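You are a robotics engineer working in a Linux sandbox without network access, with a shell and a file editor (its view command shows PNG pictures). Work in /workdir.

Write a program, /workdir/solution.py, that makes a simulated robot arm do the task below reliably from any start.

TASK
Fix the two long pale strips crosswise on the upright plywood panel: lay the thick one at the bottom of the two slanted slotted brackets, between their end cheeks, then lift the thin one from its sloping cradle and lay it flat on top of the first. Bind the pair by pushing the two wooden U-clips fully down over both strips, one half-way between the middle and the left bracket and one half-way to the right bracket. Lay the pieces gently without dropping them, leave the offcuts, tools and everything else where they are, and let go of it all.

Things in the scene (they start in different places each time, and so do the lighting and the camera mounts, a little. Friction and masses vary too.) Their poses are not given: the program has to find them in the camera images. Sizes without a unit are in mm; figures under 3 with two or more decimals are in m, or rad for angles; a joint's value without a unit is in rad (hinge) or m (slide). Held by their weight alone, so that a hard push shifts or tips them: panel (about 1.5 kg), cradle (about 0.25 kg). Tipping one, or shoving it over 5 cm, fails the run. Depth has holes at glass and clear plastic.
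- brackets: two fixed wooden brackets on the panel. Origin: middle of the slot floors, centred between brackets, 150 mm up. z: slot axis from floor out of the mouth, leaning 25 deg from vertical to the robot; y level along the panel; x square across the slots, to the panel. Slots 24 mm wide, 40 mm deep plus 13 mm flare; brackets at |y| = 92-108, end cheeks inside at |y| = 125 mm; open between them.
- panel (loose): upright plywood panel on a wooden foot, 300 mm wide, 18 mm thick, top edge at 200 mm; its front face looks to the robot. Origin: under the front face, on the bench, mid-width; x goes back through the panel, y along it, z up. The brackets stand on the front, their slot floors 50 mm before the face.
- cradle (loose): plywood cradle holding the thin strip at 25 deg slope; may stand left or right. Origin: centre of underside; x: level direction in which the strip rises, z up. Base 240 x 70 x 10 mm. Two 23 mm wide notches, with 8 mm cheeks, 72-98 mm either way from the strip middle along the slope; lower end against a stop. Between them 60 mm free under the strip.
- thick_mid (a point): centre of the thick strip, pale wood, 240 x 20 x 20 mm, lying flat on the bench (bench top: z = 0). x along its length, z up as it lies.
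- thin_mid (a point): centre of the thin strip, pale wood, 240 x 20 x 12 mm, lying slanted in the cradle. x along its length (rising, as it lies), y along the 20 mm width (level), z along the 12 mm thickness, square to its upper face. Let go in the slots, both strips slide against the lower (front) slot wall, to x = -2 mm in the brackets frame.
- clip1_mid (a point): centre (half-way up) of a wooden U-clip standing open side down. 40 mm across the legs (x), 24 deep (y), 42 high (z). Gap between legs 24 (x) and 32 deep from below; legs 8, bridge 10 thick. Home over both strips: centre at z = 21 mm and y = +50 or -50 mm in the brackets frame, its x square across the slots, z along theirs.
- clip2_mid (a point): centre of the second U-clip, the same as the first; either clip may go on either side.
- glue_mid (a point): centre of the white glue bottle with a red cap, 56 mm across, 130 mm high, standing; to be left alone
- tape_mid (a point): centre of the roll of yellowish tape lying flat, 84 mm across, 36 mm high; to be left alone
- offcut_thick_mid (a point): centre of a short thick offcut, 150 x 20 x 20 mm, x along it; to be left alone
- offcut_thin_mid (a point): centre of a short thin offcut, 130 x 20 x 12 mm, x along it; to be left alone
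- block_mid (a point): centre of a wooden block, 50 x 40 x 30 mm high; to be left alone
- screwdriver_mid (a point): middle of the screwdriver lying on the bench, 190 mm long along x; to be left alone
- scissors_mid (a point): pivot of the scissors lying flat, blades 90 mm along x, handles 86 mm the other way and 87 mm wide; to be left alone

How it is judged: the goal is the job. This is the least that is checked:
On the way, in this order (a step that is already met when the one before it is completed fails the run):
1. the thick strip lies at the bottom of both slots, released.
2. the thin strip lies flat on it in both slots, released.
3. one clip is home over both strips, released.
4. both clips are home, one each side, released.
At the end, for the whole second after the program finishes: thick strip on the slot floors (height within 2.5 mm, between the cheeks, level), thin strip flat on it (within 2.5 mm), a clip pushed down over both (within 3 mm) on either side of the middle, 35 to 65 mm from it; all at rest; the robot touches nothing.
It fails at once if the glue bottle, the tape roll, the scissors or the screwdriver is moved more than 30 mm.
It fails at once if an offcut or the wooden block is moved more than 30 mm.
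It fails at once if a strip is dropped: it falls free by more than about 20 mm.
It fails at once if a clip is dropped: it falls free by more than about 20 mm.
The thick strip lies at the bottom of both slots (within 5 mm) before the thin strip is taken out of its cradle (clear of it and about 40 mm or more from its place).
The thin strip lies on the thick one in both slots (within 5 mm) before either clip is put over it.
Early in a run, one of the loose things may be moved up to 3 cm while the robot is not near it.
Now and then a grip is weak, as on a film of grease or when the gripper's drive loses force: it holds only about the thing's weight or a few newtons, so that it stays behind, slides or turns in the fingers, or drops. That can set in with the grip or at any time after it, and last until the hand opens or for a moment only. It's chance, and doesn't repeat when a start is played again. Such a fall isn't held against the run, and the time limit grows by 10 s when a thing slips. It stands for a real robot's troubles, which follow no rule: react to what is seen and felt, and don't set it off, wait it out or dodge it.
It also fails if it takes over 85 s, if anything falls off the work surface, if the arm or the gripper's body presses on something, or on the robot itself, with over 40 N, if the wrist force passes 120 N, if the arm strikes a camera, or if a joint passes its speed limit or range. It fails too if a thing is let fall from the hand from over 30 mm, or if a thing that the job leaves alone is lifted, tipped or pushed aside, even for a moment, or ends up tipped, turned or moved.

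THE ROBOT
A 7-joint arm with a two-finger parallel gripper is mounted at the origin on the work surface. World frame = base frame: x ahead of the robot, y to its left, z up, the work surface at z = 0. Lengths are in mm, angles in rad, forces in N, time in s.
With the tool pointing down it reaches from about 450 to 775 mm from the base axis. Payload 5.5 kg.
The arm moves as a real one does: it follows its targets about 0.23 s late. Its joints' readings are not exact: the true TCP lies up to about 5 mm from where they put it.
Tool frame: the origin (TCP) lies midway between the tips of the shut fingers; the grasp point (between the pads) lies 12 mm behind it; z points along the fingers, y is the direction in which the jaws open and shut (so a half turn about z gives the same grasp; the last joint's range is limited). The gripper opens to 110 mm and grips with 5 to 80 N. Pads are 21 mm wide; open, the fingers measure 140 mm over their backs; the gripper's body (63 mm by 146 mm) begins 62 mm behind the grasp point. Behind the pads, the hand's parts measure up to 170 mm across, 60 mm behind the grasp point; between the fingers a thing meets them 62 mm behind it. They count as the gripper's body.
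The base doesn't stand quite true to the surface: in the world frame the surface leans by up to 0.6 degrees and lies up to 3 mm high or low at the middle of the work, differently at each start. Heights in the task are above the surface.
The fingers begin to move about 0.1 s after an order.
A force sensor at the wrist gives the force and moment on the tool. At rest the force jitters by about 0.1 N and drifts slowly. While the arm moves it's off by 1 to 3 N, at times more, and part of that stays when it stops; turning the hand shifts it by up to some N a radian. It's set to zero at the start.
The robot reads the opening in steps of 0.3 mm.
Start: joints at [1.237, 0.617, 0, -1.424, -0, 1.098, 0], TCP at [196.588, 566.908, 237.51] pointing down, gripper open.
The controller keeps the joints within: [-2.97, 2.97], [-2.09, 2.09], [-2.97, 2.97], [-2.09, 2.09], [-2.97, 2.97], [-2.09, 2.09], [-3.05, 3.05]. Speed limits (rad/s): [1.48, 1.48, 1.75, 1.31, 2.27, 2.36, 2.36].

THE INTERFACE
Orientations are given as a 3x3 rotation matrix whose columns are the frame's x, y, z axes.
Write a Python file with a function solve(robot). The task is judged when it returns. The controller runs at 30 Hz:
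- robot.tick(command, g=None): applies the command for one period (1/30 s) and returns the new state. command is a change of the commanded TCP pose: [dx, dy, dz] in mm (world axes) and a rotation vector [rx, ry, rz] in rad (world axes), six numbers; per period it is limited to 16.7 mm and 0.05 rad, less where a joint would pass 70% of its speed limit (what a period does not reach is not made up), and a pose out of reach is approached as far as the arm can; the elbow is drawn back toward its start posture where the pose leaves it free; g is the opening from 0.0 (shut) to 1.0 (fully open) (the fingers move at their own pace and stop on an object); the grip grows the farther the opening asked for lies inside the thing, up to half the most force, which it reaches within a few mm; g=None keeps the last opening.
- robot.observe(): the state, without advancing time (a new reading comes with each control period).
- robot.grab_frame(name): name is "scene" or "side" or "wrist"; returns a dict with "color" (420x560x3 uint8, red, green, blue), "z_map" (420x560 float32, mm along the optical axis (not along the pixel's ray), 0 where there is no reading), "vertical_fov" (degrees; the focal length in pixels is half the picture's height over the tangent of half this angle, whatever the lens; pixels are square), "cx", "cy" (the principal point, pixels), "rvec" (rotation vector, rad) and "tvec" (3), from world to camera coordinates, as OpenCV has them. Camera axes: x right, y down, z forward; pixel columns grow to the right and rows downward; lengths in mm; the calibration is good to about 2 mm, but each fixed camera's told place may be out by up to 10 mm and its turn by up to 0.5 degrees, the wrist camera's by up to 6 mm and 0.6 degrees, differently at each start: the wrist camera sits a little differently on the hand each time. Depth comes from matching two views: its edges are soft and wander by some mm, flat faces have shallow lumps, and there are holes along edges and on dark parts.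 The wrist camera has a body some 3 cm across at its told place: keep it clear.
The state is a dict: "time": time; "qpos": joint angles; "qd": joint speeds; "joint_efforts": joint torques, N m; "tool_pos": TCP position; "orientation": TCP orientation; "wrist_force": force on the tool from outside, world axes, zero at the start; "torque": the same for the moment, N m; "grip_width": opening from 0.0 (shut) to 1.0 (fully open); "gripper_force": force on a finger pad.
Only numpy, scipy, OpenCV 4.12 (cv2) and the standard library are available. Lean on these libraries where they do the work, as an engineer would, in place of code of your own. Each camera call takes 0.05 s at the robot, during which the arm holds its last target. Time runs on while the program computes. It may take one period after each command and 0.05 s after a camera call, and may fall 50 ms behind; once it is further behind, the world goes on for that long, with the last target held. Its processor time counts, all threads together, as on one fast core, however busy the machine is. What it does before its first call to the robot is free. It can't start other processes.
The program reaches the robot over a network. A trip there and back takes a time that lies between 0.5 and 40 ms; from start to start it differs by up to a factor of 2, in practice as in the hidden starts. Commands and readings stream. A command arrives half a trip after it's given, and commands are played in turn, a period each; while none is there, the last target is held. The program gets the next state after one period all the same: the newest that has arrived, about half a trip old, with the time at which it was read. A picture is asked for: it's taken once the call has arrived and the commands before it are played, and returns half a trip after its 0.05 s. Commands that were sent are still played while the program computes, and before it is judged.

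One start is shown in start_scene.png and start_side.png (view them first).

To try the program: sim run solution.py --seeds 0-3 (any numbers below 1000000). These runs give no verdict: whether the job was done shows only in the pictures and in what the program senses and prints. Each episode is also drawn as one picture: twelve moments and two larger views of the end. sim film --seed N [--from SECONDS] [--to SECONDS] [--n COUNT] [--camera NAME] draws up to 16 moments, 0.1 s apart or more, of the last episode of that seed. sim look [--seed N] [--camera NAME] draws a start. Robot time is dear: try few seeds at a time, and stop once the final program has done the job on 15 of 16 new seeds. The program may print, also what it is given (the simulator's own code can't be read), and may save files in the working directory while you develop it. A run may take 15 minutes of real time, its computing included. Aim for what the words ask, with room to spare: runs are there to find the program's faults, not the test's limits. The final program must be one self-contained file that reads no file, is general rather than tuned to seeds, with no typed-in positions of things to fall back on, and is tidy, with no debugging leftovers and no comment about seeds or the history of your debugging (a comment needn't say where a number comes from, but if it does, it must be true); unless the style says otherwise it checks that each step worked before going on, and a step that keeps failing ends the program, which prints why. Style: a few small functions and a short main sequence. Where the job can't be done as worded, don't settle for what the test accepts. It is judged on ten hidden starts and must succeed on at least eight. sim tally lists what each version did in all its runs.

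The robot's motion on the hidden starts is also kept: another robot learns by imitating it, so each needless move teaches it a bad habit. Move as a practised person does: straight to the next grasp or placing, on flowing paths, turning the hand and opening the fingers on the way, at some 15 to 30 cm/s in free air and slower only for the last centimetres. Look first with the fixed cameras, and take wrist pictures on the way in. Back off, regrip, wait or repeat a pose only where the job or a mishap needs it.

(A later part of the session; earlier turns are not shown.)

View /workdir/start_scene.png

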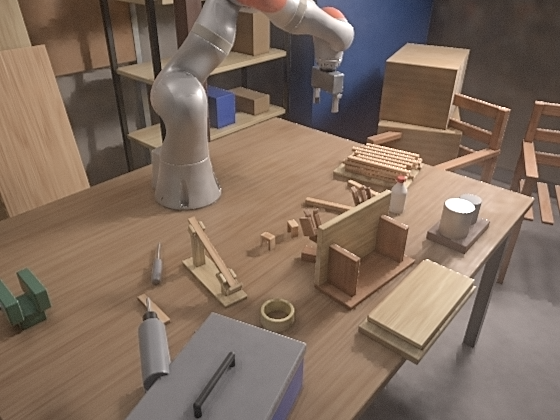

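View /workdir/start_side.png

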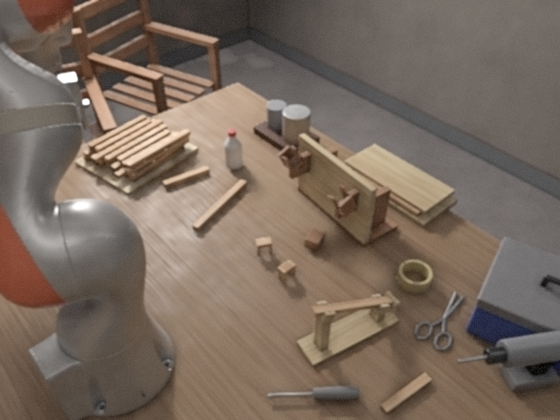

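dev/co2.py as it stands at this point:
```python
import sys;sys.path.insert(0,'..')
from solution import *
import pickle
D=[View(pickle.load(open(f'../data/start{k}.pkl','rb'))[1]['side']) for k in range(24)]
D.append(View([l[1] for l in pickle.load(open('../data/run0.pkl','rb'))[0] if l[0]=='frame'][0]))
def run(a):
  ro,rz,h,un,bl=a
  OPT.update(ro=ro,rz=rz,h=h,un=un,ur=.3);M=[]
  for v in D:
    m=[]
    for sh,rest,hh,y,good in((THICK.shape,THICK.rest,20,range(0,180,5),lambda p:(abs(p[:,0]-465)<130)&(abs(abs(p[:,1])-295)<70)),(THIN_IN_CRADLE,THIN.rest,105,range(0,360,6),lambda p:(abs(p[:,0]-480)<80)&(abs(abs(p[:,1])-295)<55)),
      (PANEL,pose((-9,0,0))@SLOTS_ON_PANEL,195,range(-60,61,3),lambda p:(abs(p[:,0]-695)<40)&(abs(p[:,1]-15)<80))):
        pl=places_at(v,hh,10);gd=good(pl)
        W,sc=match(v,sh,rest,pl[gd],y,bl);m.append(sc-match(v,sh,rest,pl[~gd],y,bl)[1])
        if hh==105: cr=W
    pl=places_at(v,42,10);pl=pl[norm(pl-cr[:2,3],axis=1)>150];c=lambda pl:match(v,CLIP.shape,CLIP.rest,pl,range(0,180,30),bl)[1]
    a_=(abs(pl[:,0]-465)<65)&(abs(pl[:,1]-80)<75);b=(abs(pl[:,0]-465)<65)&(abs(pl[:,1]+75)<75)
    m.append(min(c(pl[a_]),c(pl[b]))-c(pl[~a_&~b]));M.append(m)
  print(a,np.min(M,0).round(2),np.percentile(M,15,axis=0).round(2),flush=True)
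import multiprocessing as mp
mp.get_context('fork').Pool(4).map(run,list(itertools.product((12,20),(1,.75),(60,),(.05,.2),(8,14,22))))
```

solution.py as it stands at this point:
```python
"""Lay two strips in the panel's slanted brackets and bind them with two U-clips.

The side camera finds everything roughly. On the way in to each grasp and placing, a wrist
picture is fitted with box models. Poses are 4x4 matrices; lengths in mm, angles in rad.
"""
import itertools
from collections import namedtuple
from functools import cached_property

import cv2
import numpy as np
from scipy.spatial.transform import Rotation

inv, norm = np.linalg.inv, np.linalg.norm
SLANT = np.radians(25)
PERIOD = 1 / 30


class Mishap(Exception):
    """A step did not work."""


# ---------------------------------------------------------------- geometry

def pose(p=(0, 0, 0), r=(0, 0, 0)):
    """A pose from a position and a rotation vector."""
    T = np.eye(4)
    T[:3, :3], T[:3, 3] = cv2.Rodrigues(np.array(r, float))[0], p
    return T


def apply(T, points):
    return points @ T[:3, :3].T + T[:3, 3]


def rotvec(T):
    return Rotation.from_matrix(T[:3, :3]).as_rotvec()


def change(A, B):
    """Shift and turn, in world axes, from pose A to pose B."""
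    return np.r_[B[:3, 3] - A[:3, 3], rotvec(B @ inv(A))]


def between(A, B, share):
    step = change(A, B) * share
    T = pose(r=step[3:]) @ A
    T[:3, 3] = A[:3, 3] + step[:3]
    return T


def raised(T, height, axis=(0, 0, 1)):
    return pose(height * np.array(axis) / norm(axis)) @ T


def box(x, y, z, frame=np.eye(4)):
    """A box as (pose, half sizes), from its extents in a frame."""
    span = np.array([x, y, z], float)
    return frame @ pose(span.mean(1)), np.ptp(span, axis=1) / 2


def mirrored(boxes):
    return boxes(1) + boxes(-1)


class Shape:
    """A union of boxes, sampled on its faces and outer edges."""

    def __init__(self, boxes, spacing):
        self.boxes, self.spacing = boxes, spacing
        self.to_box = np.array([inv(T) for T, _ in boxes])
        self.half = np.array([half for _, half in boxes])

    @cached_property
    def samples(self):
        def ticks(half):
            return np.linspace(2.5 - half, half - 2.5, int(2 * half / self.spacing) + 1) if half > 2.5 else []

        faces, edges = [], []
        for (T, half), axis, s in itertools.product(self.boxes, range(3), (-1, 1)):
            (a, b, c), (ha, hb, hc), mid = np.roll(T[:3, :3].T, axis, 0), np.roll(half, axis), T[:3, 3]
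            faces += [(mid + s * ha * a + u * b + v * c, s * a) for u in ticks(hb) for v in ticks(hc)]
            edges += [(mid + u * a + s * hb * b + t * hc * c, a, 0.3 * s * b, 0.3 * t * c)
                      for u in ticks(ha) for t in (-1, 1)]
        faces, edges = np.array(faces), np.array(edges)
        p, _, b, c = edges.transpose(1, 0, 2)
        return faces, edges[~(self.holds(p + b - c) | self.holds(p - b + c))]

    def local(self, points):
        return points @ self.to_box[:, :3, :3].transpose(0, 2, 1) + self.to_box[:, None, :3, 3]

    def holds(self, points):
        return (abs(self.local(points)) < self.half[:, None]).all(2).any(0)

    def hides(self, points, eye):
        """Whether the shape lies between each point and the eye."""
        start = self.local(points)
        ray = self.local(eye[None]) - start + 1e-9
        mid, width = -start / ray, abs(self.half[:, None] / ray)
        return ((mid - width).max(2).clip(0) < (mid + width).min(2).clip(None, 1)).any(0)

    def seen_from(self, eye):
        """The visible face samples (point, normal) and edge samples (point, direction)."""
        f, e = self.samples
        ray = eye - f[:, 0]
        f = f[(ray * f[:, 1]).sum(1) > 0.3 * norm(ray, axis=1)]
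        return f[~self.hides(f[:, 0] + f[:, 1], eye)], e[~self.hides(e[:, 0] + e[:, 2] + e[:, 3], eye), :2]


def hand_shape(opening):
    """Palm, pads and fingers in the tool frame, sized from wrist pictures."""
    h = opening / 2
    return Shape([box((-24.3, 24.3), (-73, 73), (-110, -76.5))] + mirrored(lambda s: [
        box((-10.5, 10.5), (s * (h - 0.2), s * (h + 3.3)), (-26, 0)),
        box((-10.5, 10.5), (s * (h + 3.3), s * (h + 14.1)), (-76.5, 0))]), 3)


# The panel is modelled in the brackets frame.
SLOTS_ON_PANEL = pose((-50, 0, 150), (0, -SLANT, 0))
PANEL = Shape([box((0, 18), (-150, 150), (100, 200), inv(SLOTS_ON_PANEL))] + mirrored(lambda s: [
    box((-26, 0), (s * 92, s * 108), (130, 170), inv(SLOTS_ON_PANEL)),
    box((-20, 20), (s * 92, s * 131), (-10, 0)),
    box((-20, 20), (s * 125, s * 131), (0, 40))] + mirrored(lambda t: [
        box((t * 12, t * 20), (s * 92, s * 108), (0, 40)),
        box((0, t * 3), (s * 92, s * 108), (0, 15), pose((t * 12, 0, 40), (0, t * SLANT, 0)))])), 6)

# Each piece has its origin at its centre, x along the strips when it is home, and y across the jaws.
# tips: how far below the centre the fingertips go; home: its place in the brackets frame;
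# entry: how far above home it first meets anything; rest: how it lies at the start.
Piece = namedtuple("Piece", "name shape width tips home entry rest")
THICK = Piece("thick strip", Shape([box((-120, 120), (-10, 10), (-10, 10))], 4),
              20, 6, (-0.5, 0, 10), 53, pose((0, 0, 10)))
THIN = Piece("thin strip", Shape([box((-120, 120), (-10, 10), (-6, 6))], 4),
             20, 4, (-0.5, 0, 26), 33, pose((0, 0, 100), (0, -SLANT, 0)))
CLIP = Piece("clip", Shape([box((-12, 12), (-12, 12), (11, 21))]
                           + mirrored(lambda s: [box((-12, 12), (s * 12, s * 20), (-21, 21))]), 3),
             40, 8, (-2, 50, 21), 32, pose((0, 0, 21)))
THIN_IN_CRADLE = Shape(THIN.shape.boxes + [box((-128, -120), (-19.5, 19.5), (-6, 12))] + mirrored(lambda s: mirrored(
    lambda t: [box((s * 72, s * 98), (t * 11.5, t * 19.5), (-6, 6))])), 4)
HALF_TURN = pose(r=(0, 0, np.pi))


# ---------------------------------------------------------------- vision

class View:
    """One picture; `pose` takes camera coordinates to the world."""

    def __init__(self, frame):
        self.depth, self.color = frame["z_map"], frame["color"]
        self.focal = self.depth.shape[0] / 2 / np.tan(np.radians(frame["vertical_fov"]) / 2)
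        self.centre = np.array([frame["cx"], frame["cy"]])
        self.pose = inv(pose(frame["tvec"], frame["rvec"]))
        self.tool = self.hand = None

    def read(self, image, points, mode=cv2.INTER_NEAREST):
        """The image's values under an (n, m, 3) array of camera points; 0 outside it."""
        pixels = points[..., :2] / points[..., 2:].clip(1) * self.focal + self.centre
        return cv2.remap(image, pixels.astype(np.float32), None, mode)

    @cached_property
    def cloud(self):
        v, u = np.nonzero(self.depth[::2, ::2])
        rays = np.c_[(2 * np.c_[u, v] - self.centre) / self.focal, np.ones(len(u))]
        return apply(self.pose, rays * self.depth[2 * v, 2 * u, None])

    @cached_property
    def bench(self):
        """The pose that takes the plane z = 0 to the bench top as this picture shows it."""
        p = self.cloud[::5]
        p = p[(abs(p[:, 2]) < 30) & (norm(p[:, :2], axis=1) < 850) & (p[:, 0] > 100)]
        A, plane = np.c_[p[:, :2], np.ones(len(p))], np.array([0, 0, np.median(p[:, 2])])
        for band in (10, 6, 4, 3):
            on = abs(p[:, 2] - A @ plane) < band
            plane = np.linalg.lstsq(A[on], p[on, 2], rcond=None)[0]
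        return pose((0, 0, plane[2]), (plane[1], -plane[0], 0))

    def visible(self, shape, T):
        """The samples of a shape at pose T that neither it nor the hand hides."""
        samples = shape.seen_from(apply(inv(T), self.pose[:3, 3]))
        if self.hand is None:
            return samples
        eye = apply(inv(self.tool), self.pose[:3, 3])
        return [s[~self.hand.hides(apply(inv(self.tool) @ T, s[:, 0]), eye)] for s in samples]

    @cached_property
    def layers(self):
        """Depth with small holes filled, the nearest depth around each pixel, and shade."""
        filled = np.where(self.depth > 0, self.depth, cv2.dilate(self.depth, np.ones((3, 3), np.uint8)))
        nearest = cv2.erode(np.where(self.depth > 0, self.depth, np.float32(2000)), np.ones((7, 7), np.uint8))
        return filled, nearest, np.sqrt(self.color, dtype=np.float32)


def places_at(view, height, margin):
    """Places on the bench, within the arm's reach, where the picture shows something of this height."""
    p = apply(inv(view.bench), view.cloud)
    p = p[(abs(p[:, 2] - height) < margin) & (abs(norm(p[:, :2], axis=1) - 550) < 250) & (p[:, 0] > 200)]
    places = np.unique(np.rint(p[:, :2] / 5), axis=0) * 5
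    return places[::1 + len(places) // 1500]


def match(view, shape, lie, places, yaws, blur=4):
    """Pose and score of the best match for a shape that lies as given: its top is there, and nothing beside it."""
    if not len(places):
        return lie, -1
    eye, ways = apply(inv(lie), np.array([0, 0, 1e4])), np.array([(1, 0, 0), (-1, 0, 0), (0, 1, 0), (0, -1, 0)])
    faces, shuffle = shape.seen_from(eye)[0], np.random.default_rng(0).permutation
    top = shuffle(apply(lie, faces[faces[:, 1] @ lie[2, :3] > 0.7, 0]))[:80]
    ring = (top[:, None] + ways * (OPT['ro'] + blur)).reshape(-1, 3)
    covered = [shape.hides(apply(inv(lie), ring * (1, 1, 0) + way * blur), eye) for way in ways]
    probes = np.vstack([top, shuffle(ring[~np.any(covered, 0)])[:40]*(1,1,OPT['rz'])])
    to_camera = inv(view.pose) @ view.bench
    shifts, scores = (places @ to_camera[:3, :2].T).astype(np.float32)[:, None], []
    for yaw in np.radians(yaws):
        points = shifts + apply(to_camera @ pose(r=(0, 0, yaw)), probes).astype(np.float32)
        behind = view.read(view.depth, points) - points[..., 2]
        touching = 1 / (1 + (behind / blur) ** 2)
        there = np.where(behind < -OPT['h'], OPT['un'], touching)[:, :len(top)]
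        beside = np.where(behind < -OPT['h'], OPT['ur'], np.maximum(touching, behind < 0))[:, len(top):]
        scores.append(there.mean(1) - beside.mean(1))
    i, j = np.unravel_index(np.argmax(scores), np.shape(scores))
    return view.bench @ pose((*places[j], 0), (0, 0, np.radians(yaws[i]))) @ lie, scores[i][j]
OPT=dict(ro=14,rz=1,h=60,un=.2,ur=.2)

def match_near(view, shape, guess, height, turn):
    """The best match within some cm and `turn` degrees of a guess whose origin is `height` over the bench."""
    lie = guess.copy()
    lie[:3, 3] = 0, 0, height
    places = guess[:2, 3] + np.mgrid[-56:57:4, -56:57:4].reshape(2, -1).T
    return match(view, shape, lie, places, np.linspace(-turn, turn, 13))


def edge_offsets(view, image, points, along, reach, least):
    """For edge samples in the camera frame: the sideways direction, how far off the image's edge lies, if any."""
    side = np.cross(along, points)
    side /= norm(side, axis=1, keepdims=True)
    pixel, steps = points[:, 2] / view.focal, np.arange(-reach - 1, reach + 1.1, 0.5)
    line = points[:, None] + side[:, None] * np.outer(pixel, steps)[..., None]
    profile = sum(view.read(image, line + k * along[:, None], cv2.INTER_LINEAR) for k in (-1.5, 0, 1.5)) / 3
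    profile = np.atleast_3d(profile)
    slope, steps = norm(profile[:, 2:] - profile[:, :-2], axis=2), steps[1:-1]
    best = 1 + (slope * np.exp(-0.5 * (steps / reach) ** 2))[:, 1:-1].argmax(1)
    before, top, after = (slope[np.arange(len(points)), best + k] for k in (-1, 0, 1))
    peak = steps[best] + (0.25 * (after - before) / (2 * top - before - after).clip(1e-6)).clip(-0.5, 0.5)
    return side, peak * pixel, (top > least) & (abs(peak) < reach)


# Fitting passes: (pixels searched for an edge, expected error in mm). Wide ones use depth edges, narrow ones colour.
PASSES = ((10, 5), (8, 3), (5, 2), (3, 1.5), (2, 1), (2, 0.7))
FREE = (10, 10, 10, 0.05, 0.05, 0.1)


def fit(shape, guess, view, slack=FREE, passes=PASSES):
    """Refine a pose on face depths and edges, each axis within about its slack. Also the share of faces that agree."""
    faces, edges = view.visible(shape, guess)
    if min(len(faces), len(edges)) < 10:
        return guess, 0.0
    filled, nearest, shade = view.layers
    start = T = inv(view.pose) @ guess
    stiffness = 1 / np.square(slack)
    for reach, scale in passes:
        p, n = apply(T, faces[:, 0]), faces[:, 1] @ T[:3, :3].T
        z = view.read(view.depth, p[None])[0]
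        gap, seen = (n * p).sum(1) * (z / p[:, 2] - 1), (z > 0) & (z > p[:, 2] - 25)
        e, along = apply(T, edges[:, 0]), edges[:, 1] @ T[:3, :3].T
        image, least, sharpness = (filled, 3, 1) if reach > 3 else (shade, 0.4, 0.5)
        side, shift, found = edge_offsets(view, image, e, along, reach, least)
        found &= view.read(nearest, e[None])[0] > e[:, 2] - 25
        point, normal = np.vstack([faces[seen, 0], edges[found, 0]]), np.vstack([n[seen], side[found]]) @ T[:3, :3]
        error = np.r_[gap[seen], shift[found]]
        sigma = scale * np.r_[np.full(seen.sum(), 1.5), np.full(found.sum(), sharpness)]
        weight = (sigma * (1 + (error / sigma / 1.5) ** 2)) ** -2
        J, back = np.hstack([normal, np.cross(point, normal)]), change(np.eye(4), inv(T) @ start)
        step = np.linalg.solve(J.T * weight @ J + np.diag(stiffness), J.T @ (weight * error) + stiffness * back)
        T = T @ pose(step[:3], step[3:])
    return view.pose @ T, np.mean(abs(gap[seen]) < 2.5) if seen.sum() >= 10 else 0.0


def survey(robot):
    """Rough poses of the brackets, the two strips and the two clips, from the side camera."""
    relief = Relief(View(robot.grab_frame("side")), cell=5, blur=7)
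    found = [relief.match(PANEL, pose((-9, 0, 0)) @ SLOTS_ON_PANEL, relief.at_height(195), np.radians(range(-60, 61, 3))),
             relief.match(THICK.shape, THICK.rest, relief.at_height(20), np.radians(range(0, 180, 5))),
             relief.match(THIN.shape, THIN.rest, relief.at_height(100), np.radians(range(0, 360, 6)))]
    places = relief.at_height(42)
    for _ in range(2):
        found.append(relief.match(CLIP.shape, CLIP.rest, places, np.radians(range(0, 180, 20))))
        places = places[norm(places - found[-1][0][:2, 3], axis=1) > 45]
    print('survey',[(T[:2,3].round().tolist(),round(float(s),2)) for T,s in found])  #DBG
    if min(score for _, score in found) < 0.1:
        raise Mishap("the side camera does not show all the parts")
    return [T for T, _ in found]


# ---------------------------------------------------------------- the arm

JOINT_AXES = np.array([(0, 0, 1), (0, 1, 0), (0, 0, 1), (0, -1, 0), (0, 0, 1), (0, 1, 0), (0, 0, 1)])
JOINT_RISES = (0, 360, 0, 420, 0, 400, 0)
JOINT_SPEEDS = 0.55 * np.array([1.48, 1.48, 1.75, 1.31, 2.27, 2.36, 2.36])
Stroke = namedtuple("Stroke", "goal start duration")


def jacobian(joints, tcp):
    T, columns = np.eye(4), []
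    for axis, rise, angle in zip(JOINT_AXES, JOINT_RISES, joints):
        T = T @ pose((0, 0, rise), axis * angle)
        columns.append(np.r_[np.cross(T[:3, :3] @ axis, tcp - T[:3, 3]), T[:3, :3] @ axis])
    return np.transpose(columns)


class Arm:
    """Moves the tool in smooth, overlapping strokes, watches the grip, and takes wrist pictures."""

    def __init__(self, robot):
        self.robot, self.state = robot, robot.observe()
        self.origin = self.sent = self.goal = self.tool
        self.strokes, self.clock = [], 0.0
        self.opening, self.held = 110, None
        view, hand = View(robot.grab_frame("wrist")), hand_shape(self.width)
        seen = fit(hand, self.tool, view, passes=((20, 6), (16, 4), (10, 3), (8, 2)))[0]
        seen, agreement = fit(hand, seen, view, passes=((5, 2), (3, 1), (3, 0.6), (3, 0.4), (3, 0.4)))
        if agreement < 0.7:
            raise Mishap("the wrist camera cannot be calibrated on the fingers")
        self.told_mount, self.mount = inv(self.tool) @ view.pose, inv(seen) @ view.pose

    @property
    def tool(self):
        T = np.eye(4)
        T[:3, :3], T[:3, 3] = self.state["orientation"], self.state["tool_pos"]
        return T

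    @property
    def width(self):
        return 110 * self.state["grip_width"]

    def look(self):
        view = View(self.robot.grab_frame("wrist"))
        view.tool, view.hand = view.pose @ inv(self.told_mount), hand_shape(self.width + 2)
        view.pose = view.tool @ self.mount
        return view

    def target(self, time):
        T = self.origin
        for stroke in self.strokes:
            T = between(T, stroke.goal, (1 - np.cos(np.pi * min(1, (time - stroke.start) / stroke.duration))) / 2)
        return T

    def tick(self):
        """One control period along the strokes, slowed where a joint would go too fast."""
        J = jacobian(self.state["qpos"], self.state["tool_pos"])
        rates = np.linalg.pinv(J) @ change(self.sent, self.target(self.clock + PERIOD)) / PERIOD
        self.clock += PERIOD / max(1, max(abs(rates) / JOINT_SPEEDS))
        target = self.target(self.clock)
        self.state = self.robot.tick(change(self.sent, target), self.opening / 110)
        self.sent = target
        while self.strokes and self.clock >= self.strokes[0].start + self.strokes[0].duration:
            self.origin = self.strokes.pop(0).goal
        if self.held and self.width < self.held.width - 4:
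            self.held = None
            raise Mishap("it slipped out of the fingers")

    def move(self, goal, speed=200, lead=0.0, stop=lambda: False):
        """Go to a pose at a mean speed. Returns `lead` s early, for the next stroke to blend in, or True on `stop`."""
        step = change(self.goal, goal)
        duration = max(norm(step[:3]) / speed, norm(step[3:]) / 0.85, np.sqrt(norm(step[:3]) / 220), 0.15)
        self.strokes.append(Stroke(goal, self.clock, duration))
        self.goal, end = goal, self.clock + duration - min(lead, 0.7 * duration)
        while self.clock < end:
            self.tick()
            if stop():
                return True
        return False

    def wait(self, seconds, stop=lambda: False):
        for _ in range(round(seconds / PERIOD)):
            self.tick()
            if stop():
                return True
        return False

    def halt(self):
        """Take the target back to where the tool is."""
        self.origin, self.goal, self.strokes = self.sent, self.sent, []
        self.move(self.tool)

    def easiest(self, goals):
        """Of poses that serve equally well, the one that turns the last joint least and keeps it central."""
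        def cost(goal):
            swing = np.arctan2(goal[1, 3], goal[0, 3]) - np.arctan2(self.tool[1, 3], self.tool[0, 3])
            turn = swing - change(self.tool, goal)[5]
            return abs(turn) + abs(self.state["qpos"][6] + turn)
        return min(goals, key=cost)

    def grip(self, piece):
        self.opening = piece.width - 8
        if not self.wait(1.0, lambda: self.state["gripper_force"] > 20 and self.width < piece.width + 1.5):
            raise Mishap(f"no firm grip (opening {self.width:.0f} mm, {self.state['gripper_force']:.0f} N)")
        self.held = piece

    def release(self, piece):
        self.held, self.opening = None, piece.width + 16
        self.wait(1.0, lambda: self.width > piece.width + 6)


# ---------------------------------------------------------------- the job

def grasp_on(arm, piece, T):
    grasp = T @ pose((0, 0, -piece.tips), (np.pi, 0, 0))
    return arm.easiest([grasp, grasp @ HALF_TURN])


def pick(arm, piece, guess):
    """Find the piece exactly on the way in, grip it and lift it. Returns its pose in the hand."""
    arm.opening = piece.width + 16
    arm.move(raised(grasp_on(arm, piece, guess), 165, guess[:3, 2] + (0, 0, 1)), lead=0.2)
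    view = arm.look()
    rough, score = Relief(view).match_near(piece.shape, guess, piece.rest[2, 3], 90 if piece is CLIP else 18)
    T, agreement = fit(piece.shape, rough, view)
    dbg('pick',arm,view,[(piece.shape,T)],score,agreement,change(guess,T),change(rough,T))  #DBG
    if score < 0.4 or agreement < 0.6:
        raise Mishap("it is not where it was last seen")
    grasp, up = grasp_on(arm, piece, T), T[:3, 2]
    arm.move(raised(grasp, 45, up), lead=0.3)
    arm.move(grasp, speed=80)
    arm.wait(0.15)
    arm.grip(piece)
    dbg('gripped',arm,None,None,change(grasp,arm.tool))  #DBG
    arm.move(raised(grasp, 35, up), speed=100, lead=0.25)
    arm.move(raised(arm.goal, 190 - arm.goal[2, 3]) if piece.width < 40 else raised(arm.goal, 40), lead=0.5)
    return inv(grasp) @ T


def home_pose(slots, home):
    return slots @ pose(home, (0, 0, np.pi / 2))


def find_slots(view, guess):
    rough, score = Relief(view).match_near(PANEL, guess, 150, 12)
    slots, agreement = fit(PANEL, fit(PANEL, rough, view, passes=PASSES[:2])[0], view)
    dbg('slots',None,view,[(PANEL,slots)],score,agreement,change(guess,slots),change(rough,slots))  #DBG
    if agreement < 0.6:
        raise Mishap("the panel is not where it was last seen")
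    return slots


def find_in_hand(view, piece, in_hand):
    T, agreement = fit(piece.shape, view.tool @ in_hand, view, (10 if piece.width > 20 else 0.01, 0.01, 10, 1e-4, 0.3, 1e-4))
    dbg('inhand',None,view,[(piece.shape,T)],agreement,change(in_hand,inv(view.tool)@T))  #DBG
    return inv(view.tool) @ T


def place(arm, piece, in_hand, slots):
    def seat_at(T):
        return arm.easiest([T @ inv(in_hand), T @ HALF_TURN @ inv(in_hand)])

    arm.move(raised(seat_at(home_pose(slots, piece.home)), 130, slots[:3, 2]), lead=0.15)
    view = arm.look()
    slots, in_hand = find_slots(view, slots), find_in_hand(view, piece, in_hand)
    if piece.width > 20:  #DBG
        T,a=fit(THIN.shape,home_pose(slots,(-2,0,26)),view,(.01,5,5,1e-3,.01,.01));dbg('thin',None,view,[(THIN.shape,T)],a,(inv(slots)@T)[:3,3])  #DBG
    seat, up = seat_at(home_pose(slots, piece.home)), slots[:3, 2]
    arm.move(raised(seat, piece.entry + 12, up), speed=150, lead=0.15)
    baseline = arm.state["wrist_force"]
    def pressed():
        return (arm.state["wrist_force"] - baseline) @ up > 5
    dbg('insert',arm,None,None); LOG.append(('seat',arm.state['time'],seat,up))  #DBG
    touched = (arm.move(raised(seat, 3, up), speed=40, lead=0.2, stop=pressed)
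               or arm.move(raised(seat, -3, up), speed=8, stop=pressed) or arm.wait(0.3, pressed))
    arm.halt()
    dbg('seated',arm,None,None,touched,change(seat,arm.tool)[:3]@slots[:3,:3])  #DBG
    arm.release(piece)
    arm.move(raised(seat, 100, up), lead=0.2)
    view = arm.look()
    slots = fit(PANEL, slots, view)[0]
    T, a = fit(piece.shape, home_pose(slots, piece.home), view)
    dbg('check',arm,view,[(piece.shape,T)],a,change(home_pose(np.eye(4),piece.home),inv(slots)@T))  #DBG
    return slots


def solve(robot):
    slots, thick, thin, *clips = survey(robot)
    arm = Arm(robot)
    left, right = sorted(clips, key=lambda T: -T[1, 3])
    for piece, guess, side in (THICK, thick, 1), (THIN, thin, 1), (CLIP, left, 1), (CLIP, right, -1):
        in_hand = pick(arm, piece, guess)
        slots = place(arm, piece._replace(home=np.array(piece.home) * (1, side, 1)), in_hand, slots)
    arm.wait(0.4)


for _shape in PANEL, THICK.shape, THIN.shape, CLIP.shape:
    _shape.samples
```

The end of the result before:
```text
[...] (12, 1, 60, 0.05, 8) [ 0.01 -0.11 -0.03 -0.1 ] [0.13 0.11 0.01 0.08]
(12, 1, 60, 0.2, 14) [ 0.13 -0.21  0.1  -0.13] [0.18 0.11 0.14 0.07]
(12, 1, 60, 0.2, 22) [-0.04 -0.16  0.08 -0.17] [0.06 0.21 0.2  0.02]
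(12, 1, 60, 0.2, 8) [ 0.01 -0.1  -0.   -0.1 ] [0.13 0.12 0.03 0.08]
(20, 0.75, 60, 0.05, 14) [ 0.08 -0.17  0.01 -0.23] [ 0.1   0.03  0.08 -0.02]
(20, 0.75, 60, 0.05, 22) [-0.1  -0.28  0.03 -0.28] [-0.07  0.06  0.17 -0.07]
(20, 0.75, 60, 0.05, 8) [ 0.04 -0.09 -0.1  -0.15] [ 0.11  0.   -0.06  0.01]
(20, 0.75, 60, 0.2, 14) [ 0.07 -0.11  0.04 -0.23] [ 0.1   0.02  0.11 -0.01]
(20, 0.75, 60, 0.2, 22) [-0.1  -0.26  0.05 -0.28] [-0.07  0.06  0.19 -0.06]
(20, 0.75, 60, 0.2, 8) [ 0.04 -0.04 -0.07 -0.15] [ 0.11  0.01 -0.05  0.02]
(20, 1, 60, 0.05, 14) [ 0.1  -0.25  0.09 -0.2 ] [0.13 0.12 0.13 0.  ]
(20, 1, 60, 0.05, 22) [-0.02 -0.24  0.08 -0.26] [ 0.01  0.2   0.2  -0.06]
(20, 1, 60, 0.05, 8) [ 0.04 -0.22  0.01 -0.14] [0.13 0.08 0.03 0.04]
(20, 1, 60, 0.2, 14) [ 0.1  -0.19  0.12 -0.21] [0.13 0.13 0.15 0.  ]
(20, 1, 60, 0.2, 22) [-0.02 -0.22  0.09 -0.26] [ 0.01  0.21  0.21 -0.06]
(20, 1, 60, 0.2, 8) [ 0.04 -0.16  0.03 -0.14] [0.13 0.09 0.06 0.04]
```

```bash
cd /workdir; python3 - <<'E'
s=open('solution.py').read()
s=s.replace('''    @cached_property
    def cloud(self):
        v, u = np.nonzero(self.depth[::2, ::2])''','''    @cached_property
    def cloud(self):
        """World points, without those smeared across depth edges."""
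        jump = cv2.morphologyEx(self.depth, cv2.MORPH_GRADIENT, np.ones((3, 3), np.uint8))
        v, u = np.nonzero((jump < OPT['j'] * self.depth)[::2, ::2])''').replace("OPT=dict(","OPT=dict(j=.03,")
open('solution.py','w').write(s)
s=open('dev/co2.py').read()
s=s.replace("ro,rz,h,un,bl=a","ro,j,h,ur,bl=a").replace("rz=rz,h=h,un=un,ur=.3)","j=j,h=h,ur=ur)").replace("(12,20),(1,.75),(60,),(.05,.2),(8,14,22)","(12,),(.03,.05),(60,100),(.4,.8),(10,14,18)")
s=s.replace("m.append(sc-match(v,sh,rest,pl[~gd],y,bl)[1])","Wb,sb=match(v,sh,rest,pl[~gd],y,bl);m.append(sc-sb);w.append(Wb[:2,3].round())").replace("    m=[]","    m=[];w=[];WW.append(w)").replace("M=[]","M=[];WW=[]")
s=s.replace(";M.append(m)",";M.append(m);w.append(match(v,CLIP.shape,CLIP.rest,pl[~a_&~b],range(0,180,30),bl)[0][:2,3].round())").replace(",flush",",[WW[np.argmin(M,0)[i]][i].tolist() for i in (1,3)],flush")
open('dev/co2.py','w').write(s)
E
cd dev; OMP_NUM_THREADS=1 OPENBLAS_NUM_THREADS=1 python3 co2.py | sort
```

```text
(12, 0.03, 100, 0.4, 10) [ 0.06 -0.18  0.05 -0.13] [ 0.13 -0.01  0.1   0.07] [[549.0, -531.0], [600.0, 405.0]]
(12, 0.03, 100, 0.4, 14) [ 0.12 -0.22  0.1  -0.13] [0.17 0.04 0.13 0.07] [[549.0, -531.0], [600.0, 405.0]]
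(12, 0.03, 100, 0.4, 18) [ 0.09 -0.23  0.11 -0.16] [0.15 0.11 0.18 0.07] [[540.0, -560.0], [600.0, 405.0]]
(12, 0.03, 100, 0.8, 10) [ 0.05 -0.21 -0.02 -0.08] [ 0.13 -0.1   0.06  0.07] [[549.0, -531.0], [600.0, 405.0]]
(12, 0.03, 100, 0.8, 14) [ 0.12 -0.27  0.04 -0.08] [ 0.17 -0.04  0.08  0.07] [[549.0, -531.0], [600.0, 405.0]]
(12, 0.03, 100, 0.8, 18) [ 0.09 -0.23  0.08 -0.12] [0.15 0.07 0.14 0.07] [[540.0, -560.0], [600.0, 405.0]]
(12, 0.03, 60, 0.4, 10) [ 0.06 -0.18  0.05 -0.13] [ 0.13 -0.01  0.1   0.07] [[549.0, -531.0], [600.0, 405.0]]
(12, 0.03, 60, 0.4, 14) [ 0.12 -0.22  0.1  -0.13] [0.17 0.04 0.13 0.07] [[549.0, -531.0], [600.0, 405.0]]
(12, 0.03, 60, 0.4, 18) [ 0.09 -0.21  0.11 -0.16] [0.15 0.11 0.18 0.07] [[540.0, -560.0], [600.0, 405.0]]
(12, 0.03, 60, 0.8, 10) [ 0.05 -0.21 -0.02 -0.08] [ 0.13 -0.1   0.06  0.07] [[549.0, -531.0], [600.0, 405.0]]
(12, 0.03, 60, 0.8, 14) [ 0.12 -0.27  0.04 -0.08] [ 0.17 -0.04  0.08  0.07] [[549.0, -531.0], [600.0, 405.0]]
(12, 0.03, 60, 0.8, 18) [ 0.09 -0.23  0.08 -0.12] [0.15 0.07 0.14 0.07] [[540.0, -560.0], [600.0, 405.0]]
(12, 0.05, 100, 0.4, 10) [ 0.06 -0.18  0.05 -0.13] [ 0.13 -0.01  0.1   0.07] [[549.0, -531.0], [600.0, 405.0]]
(12, 0.05, 100, 0.4, 14) [ 0.12 -0.22  0.1  -0.13] [0.17 0.04 0.13 0.07] [[549.0, -531.0], [600.0, 405.0]]
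(12, 0.05, 100, 0.4, 18) [ 0.09 -0.23  0.11 -0.16] [0.15 0.11 0.18 0.07] [[540.0, -560.0], [600.0, 405.0]]
(12, 0.05, 100, 0.8, 10) [ 0.05 -0.21 -0.02 -0.08] [ 0.13 -0.1   0.06  0.07] [[549.0, -531.0], [600.0, 405.0]]
(12, 0.05, 100, 0.8, 14) [ 0.12 -0.27  0.04 -0.08] [ 0.17 -0.04  0.08  0.07] [[549.0, -531.0], [600.0, 405.0]]
(12, 0.05, 100, 0.8, 18) [ 0.09 -0.23  0.08 -0.12] [0.15 0.07 0.14 0.07] [[540.0, -560.0], [600.0, 405.0]]
(12, 0.05, 60, 0.4, 10) [ 0.06 -0.18  0.05 -0.13] [ 0.13 -0.01  0.1   0.07] [[549.0, -531.0], [600.0, 405.0]]
(12, 0.05, 60, 0.4, 14) [ 0.12 -0.22  0.1  -0.13] [0.17 0.04 0.13 0.07] [[549.0, -531.0], [600.0, 405.0]]
(12, 0.05, 60, 0.4, 18) [ 0.09 -0.21  0.11 -0.16] [0.15 0.11 0.18 0.07] [[540.0, -560.0], [600.0, 405.0]]
(12, 0.05, 60, 0.8, 10) [ 0.05 -0.21 -0.02 -0.08] [ 0.13 -0.1   0.06  0.07] [[549.0, -531.0], [600.0, 405.0]]
(12, 0.05, 60, 0.8, 14) [ 0.12 -0.27  0.04 -0.08] [ 0.17 -0.04  0.08  0.07] [[549.0, -531.0], [600.0, 405.0]]
(12, 0.05, 60, 0.8, 18) [ 0.09 -0.23  0.08 -0.12] [0.15 0.07 0.14 0.07] [[540.0, -560.0], [600.0, 405.0]]
```

```bash
cd /workdir; python3 - <<'E'
s=open('solution.py').read()
s=s.replace('''"""World points, without those smeared across depth edges."""
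        jump = cv2.morphologyEx(self.depth, cv2.MORPH_GRADIENT, np.ones((3, 3), np.uint8))
        v, u = np.nonzero((jump < OPT['j'] * self.depth)[::2, ::2])''','''"""World points of every other pixel that has the warm colour of wood."""
        color = self.color[::2, ::2]
        v, u = np.nonzero((self.depth[::2, ::2] > 0) & (color[..., 0] > OPT['j'] * color[..., 2]))''')
open('solution.py','w').write(s)
s=open('dev/co2.py').read()
s=s.replace("(12,),(.03,.05),(60,100),(.4,.8),(10,14,18)","(12,),(1.15,1.25,1.35),(60,),(.2,.4),(12,15,18)").replace("  for v in D:\n","  for v in D:\n    v.__dict__.pop('cloud',0)\n")
open('dev/co2.py','w').write(s)
E
cd dev; OMP_NUM_THREADS=1 OPENBLAS_NUM_THREADS=1 python3 co2.py | sort
```

```text
(12, 1.15, 60, 0.2, 12) [ 0.13 -0.15  0.12 -0.13] [0.18 0.12 0.15 0.06] [[540.0, -560.0], [600.0, 405.0]]
(12, 1.15, 60, 0.2, 15) [ 0.12 -0.17  0.1  -0.17] [0.17 0.14 0.18 0.06] [[545.0, -550.0], [600.0, 405.0]]
(12, 1.15, 60, 0.2, 18) [ 0.05 -0.17  0.1  -0.17] [0.11 0.19 0.19 0.05] [[545.0, -550.0], [600.0, 405.0]]
(12, 1.15, 60, 0.4, 12) [ 0.13 -0.16  0.11 -0.11] [0.18 0.06 0.14 0.07] [[540.0, -560.0], [600.0, 405.0]]
(12, 1.15, 60, 0.4, 15) [ 0.12 -0.2   0.11 -0.16] [0.17 0.11 0.16 0.06] [[540.0, -555.0], [600.0, 405.0]]
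(12, 1.15, 60, 0.4, 18) [ 0.1  -0.22  0.1  -0.15] [0.15 0.17 0.17 0.07] [[545.0, -550.0], [600.0, 405.0]]
(12, 1.25, 60, 0.2, 12) [ 0.13 -0.17  0.09 -0.14] [0.18 0.12 0.15 0.05] [[545.0, -550.0], [600.0, 405.0]]
(12, 1.25, 60, 0.2, 15) [ 0.12 -0.18  0.09 -0.18] [0.16 0.16 0.17 0.05] [[545.0, -550.0], [600.0, 405.0]]
(12, 1.25, 60, 0.2, 18) [ 0.04 -0.17  0.09 -0.17] [0.11 0.18 0.19 0.04] [[545.0, -550.0], [600.0, 405.0]]
(12, 1.25, 60, 0.4, 12) [ 0.13 -0.2   0.07 -0.12] [0.18 0.07 0.14 0.06] [[545.0, -550.0], [600.0, 405.0]]
(12, 1.25, 60, 0.4, 15) [ 0.12 -0.2   0.11 -0.16] [0.17 0.11 0.14 0.06] [[540.0, -555.0], [600.0, 405.0]]
(12, 1.25, 60, 0.4, 18) [ 0.1  -0.22  0.1  -0.15] [0.15 0.17 0.17 0.07] [[545.0, -550.0], [600.0, 405.0]]
(12, 1.35, 60, 0.2, 12) [ 0.13 -0.15  0.09 -1.34] [0.17 0.12 0.14 0.1 ] [[540.0, -560.0], [675.0, -55.0]]
(12, 1.35, 60, 0.2, 15) [ 0.12 -0.17  0.07 -1.4 ] [0.16 0.15 0.16 0.07] [[545.0, -550.0], [670.0, -45.0]]
(12, 1.35, 60, 0.2, 18) [ 0.05 -0.17  0.1  -1.46] [0.1  0.19 0.19 0.05] [[545.0, -550.0], [685.0, -125.0]]
(12, 1.35, 60, 0.4, 12) [ 0.13 -0.16  0.09 -1.31] [0.17 0.06 0.13 0.11] [[540.0, -560.0], [570.0, -15.0]]
(12, 1.35, 60, 0.4, 15) [ 0.12 -0.2   0.07 -1.39] [0.16 0.11 0.14 0.14] [[540.0, -555.0], [570.0, -15.0]]
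(12, 1.35, 60, 0.4, 18) [ 0.1  -0.22  0.1  -1.44] [0.15 0.17 0.17 0.12] [[545.0, -550.0], [570.0, -15.0]]
```

```bash
cd /workdir; python3 - <<'E'
s=open('solution.py').read()
s=s.replace('''    @cached_property
    def cloud(self):
        """World points of every other pixel that has the warm colour of wood."""
        color = self.color[::2, ::2]
        v, u = np.nonzero((self.depth[::2, ::2] > 0) & (color[..., 0] > OPT['j'] * color[..., 2]))''','''    @cached_property
    def wooden(self):
        """Where the colour is warm enough for wood, judged against the bench that fills most of the picture."""
        red, blue = np.log1p(self.color[..., 0], dtype=np.float32), np.log1p(self.color[..., 2], dtype=np.float32)
        warmth = red - blue
        return np.uint8(warmth > np.percentile(warmth[::8, ::8], 75) - OPT['j'])

    @cached_property
    def cloud(self):
        v, u = np.nonzero(self.depth[::2, ::2])''')
s=s.replace("OPT['un'], touching)","OPT['un'], touching * view.read(view.wooden, points))")
open('solution.py','w').write(s)
s=open('dev/co2.py').read()
s=s.replace("(1.15,1.25,1.35)","(.2,.27,.35)").replace("'cloud'","'wooden'")
s+='''
OPT['j']=.27
cv2.imwrite('../pics/a.png',np.vstack([np.hstack([(v.color[...,::-1]*v.wooden[...,None])[80:400,100:] for v in D[i:i+4]]) for i in (0,8,12,16)]))
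'''
open('dev/co2.py','w').write(s)
E
cd dev; OMP_NUM_THREADS=1 OPENBLAS_NUM_THREADS=1 python3 co2.py | sort
```

View /workdir/pics/a.png

```text
(12, 0.2, 60, 0.2, 12) [-0.06 -0.06  0.12 -0.17] [0.16 0.23 0.15 0.02] [[400.0, 275.0], [350.0, 530.0]]
(12, 0.2, 60, 0.2, 15) [-0.1  -0.07  0.09 -0.23] [ 0.15  0.23  0.15 -0.  ] [[685.0, 95.0], [660.0, -40.0]]
(12, 0.2, 60, 0.2, 18) [-0.16 -0.12  0.1  -0.25] [ 0.07  0.2   0.18 -0.  ] [[685.0, 15.0], [660.0, -40.0]]
(12, 0.2, 60, 0.4, 12) [-0.1  -0.08  0.11 -0.16] [0.16 0.17 0.13 0.02] [[645.0, 440.0], [350.0, 530.0]]
(12, 0.2, 60, 0.4, 15) [-0.08 -0.07  0.1  -0.16] [0.16 0.24 0.14 0.02] [[645.0, 440.0], [600.0, 405.0]]
(12, 0.2, 60, 0.4, 18) [-0.08 -0.1   0.1  -0.15] [0.15 0.25 0.16 0.  ] [[685.0, 15.0], [600.0, 405.0]]
(12, 0.27, 60, 0.2, 12) [ 0.12 -0.06  0.12 -0.13] [0.19 0.23 0.15 0.05] [[400.0, 275.0], [600.0, 405.0]]
(12, 0.27, 60, 0.2, 15) [ 0.11 -0.07  0.09 -0.17] [0.16 0.23 0.17 0.06] [[685.0, 95.0], [600.0, 405.0]]
(12, 0.27, 60, 0.2, 18) [ 0.05 -0.12  0.1  -0.17] [0.1  0.2  0.19 0.04] [[685.0, 15.0], [600.0, 405.0]]
(12, 0.27, 60, 0.4, 12) [ 0.12 -0.08  0.11 -0.11] [0.19 0.16 0.14 0.07] [[645.0, 440.0], [600.0, 405.0]]
(12, 0.27, 60, 0.4, 15) [ 0.11 -0.07  0.1  -0.16] [0.17 0.23 0.16 0.06] [[645.0, 440.0], [600.0, 405.0]]
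(12, 0.27, 60, 0.4, 18) [ 0.09 -0.1   0.1  -0.15] [0.15 0.26 0.18 0.07] [[685.0, 15.0], [600.0, 405.0]]
(12, 0.35, 60, 0.2, 12) [ 0.11 -0.06  0.12 -0.13] [0.17 0.22 0.15 0.05] [[650.0, 435.0], [600.0, 405.0]]
(12, 0.35, 60, 0.2, 15) [ 0.11 -0.07  0.09 -0.17] [0.16 0.23 0.17 0.06] [[685.0, 95.0], [600.0, 405.0]]
(12, 0.35, 60, 0.2, 18) [ 0.05 -0.12  0.1  -0.17] [0.1  0.2  0.19 0.04] [[685.0, 15.0], [600.0, 405.0]]
(12, 0.35, 60, 0.4, 12) [ 0.11 -0.08  0.11 -0.11] [0.17 0.16 0.14 0.07] [[650.0, 435.0], [600.0, 405.0]]
(12, 0.35, 60, 0.4, 15) [ 0.11 -0.08  0.1  -0.16] [0.17 0.23 0.16 0.06] [[660.0, 440.0], [600.0, 405.0]]
(12, 0.35, 60, 0.4, 18) [ 0.09 -0.1   0.1  -0.15] [0.15 0.26 0.18 0.07] [[685.0, 15.0], [600.0, 405.0]]
```

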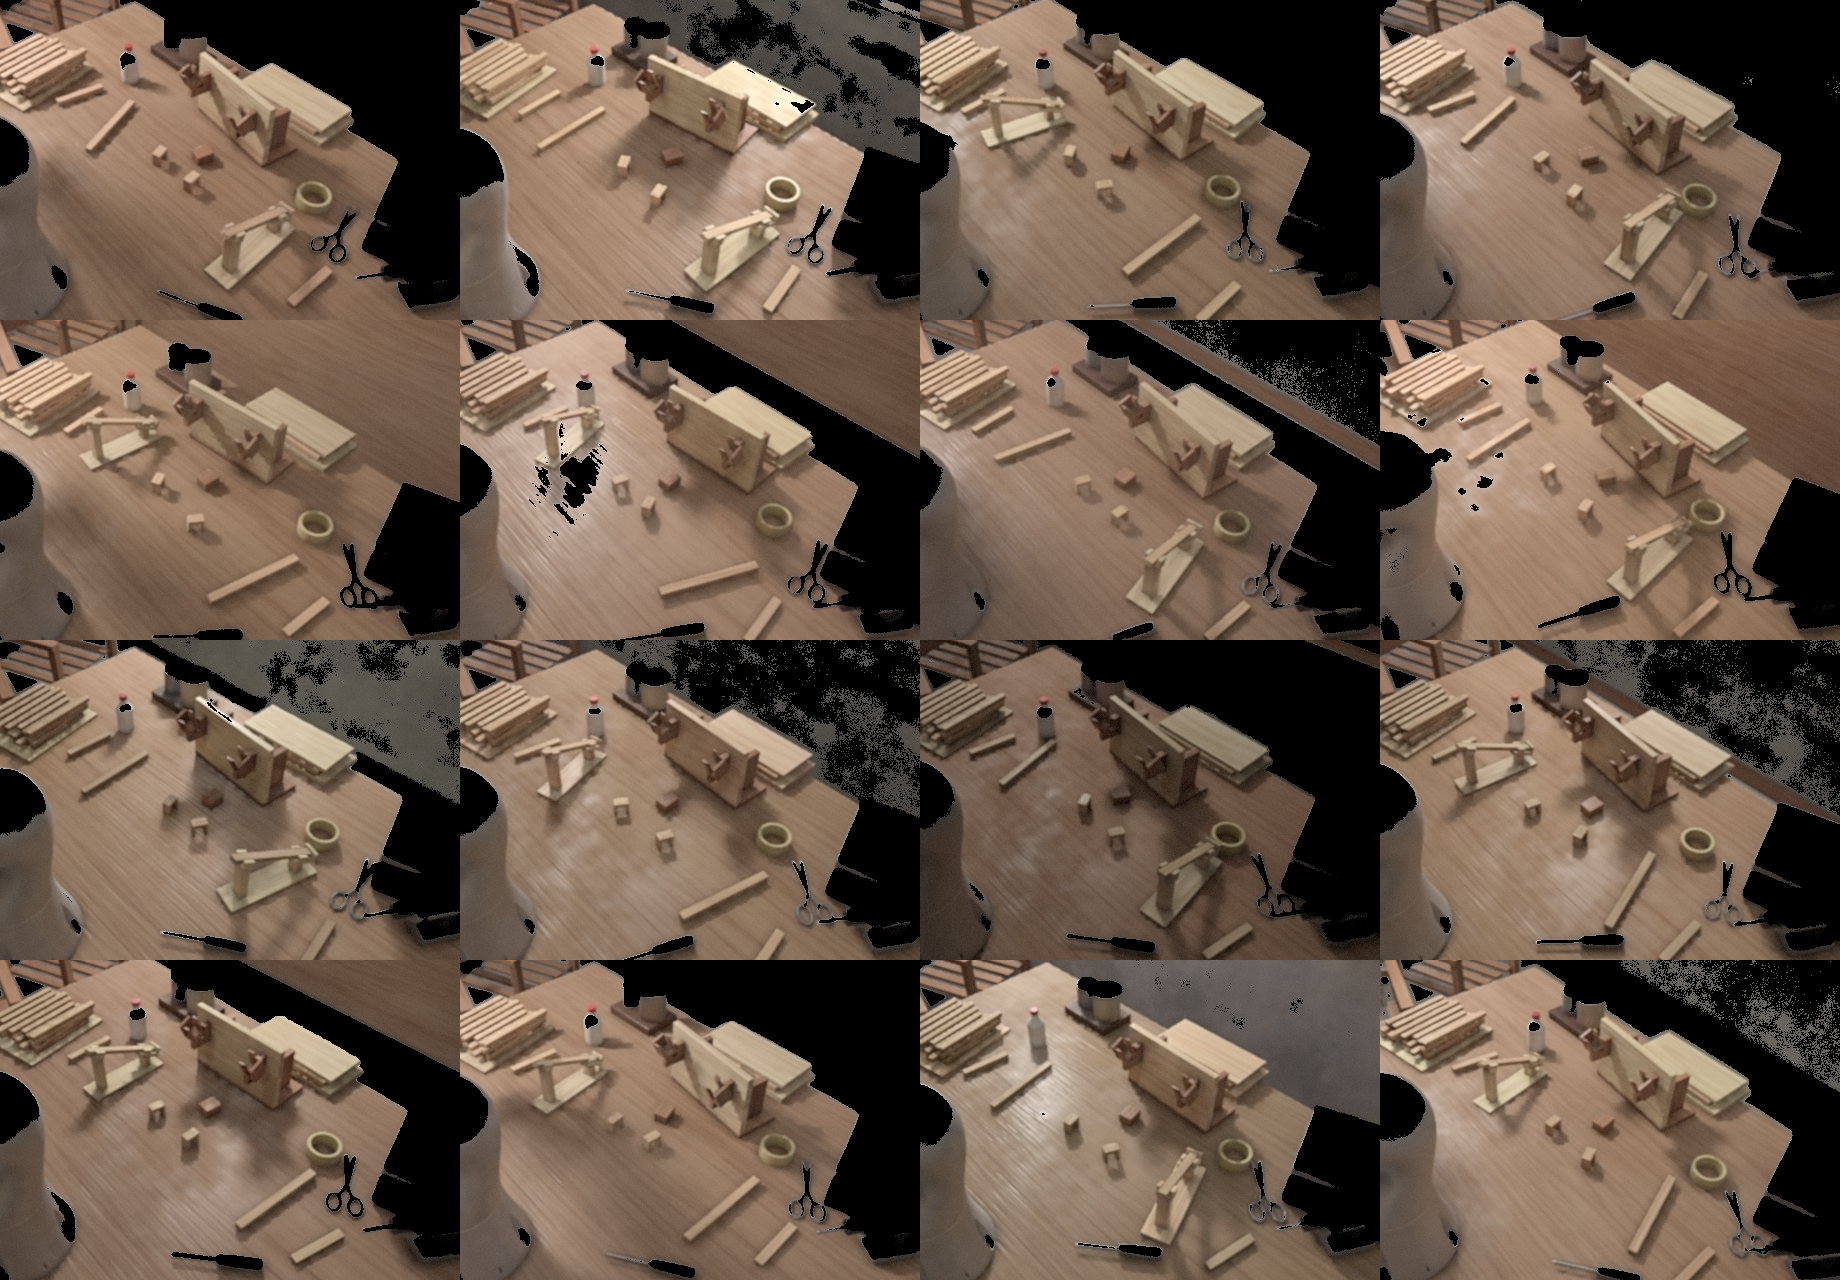

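```bash
cd /workdir; python3 - <<'E'
s=open('solution.py').read()
a=s.index('    @cached_property\n    def wooden');b=s.index('    @cached_property\n    def cloud')
s=s[:a]+s[b:]
s=s.replace(" * view.read(view.wooden, points)","")
open('solution.py','w').write(s)
E
cd dev; cat > co2.py <<'E'
import sys;sys.path.insert(0,'..')
from solution import *
import pickle
from scipy.spatial import cKDTree
D=[View(pickle.load(open(f'../data/start{k}.pkl','rb'))[1]['side']) for k in range(24)]
D.append(View([l[1] for l in pickle.load(open('../data/run0.pkl','rb'))[0] if l[0]=='frame'][0]))
def run(a):
  ro,mg,ur,bl=a
  OPT.update(ro=ro,ur=ur);M=[];WW=[]
  for v in D:
    m=[];w=[];WW.append(w)
    good=lambda p:(abs(p[:,0]-480)<110)&(abs(abs(p[:,1])-295)<55)
    pl=places_at(v,100,mg);pl=pl[norm(pl,axis=1)<660];gd=good(pl);y=range(120,241,5)
    W,sc=match(v,THIN_IN_CRADLE,THIN.rest,pl[gd],y,bl);Wb,sb=match(v,THIN_IN_CRADLE,THIN.rest,pl[~gd],y,bl);m.append(sc-sb);w.append(Wb[:2,3].round())
    if a==(12,20,.2,15): print(W[:2,3].round(),np.degrees(np.arctan2(-W[1,0],-W[0,0])).round(),round(sc,2),round(sb,2))
    pl=places_at(v,42,10);pl=pl[norm(pl,axis=1)<660];tall=v.cloud[v.cloud[:,2]>75,:2];pl=pl[cKDTree(tall).query(pl,distance_upper_bound=60)[0]>60]
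    c=lambda pl:match(v,CLIP.shape,CLIP.rest,pl,range(0,180,30),bl)
    a_=(abs(pl[:,0]-465)<65)&(abs(pl[:,1]-80)<75);b=(abs(pl[:,0]-465)<65)&(abs(pl[:,1]+75)<75)
    m.append(min(c(pl[a_])[1],c(pl[b])[1])-c(pl[~a_&~b])[1]);M.append(m);w.append(c(pl[~a_&~b])[0][:2,3].round())
  print(a,np.min(M,0).round(2),np.percentile(M,15,axis=0).round(2),np.argmin(M,0),[WW[np.argmin(M,0)[i]][i].tolist() for i in (0,1)],flush=True)
import multiprocessing as mp
mp.get_context('fork').Pool(4).map(run,list(itertools.product((12,),(20,30),(.2,.4),(8,12,15,20))))
E
OMP_NUM_THREADS=1 OPENBLAS_NUM_THREADS=1 python3 co2.py | sort
```

```text
(12, 20, 0.2, 12) [0.19 0.03] [0.27 0.2 ] [ 8 21] [[640.0, -50.0], [345.0, 525.0]]
(12, 20, 0.2, 15) [0.21 0.01] [0.31 0.19] [ 8 21] [[655.0, -65.0], [575.0, 265.0]]
(12, 20, 0.2, 20) [0.12 0.01] [0.36 0.14] [ 8 21] [[655.0, -65.0], [565.0, 270.0]]
(12, 20, 0.2, 8) [0.14 0.01] [0.22 0.17] [ 8 24] [[655.0, -65.0], [570.0, -275.0]]
(12, 20, 0.4, 12) [0.21 0.03] [0.26 0.2 ] [ 8 21] [[655.0, -65.0], [345.0, 525.0]]
(12, 20, 0.4, 15) [0.21 0.03] [0.3  0.19] [ 8 21] [[655.0, -65.0], [575.0, 265.0]]
(12, 20, 0.4, 20) [0.16 0.01] [0.38 0.13] [ 8 21] [[655.0, -65.0], [565.0, 270.0]]
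(12, 20, 0.4, 8) [0.15 0.03] [0.17 0.17] [ 8 24] [[650.0, -65.0], [570.0, -275.0]]
(12, 30, 0.2, 12) [0.19 0.03] [0.27 0.2 ] [ 8 21] [[640.0, -50.0], [345.0, 525.0]]
(12, 30, 0.2, 15) [0.2  0.01] [0.31 0.19] [ 8 21] [[635.0, -55.0], [575.0, 265.0]]
(12, 30, 0.2, 20) [0.12 0.01] [0.36 0.14] [ 8 21] [[655.0, -65.0], [565.0, 270.0]]
(12, 30, 0.2, 8) [0.14 0.01] [0.22 0.17] [ 8 24] [[635.0, -55.0], [570.0, -275.0]]
(12, 30, 0.4, 12) [0.21 0.03] [0.26 0.2 ] [ 8 21] [[655.0, -65.0], [345.0, 525.0]]
(12, 30, 0.4, 15) [0.21 0.03] [0.3  0.19] [ 8 21] [[635.0, -55.0], [575.0, 265.0]]
(12, 30, 0.4, 20) [0.16 0.01] [0.38 0.13] [ 8 21] [[655.0, -65.0], [565.0, 270.0]]
(12, 30, 0.4, 8) [0.15 0.03] [0.17 0.17] [ 8 24] [[635.0, -55.0], [570.0, -275.0]]
[ 440. -286.] 0.0 0.66 0.15
[ 441. -286.] 0.0 0.65 0.15
[ 451. -261.] 15.0 0.78 0.14
[ 461. -315.] -5.0 0.77 0.14
[ 464. -261.] 20.0 0.72 0.16
[ 465. -295.] -10.0 0.72 0.08
[ 469. -299.] 15.0 0.73 0.15
[ 470. -270.] -15.0 0.76 0.22
[ 471. -295.] -15.0 0.7 0.13
[ 475. -286.] 10.0 0.72 0.17
[ 479. -294.] 10.0 0.71 0.13
[ 489. -280.] 10.0 0.68 0.08
[ 490. -280.] 5.0 0.68 0.17
[435. 270.] 10.0 0.53 0.17
[444. 294.] -20.0 0.53 0.1
[446. 280.] 20.0 0.49 0.17
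[446. 310.] -15.0 0.47 0.15
[455. 290.] 15.0 0.44 0.14
[456. 310.] 10.0 0.44 0.18
[460. 284.] -5.0 0.6 0.07
[464. 279.] 5.0 0.52 0.09
[465. 304.] -5.0 0.4 0.12
[466. 325.] 15.0 0.59 0.03
[475. 285.] -10.0 0.55 0.11
[485. 290.] -15.0 0.31 0.1
```

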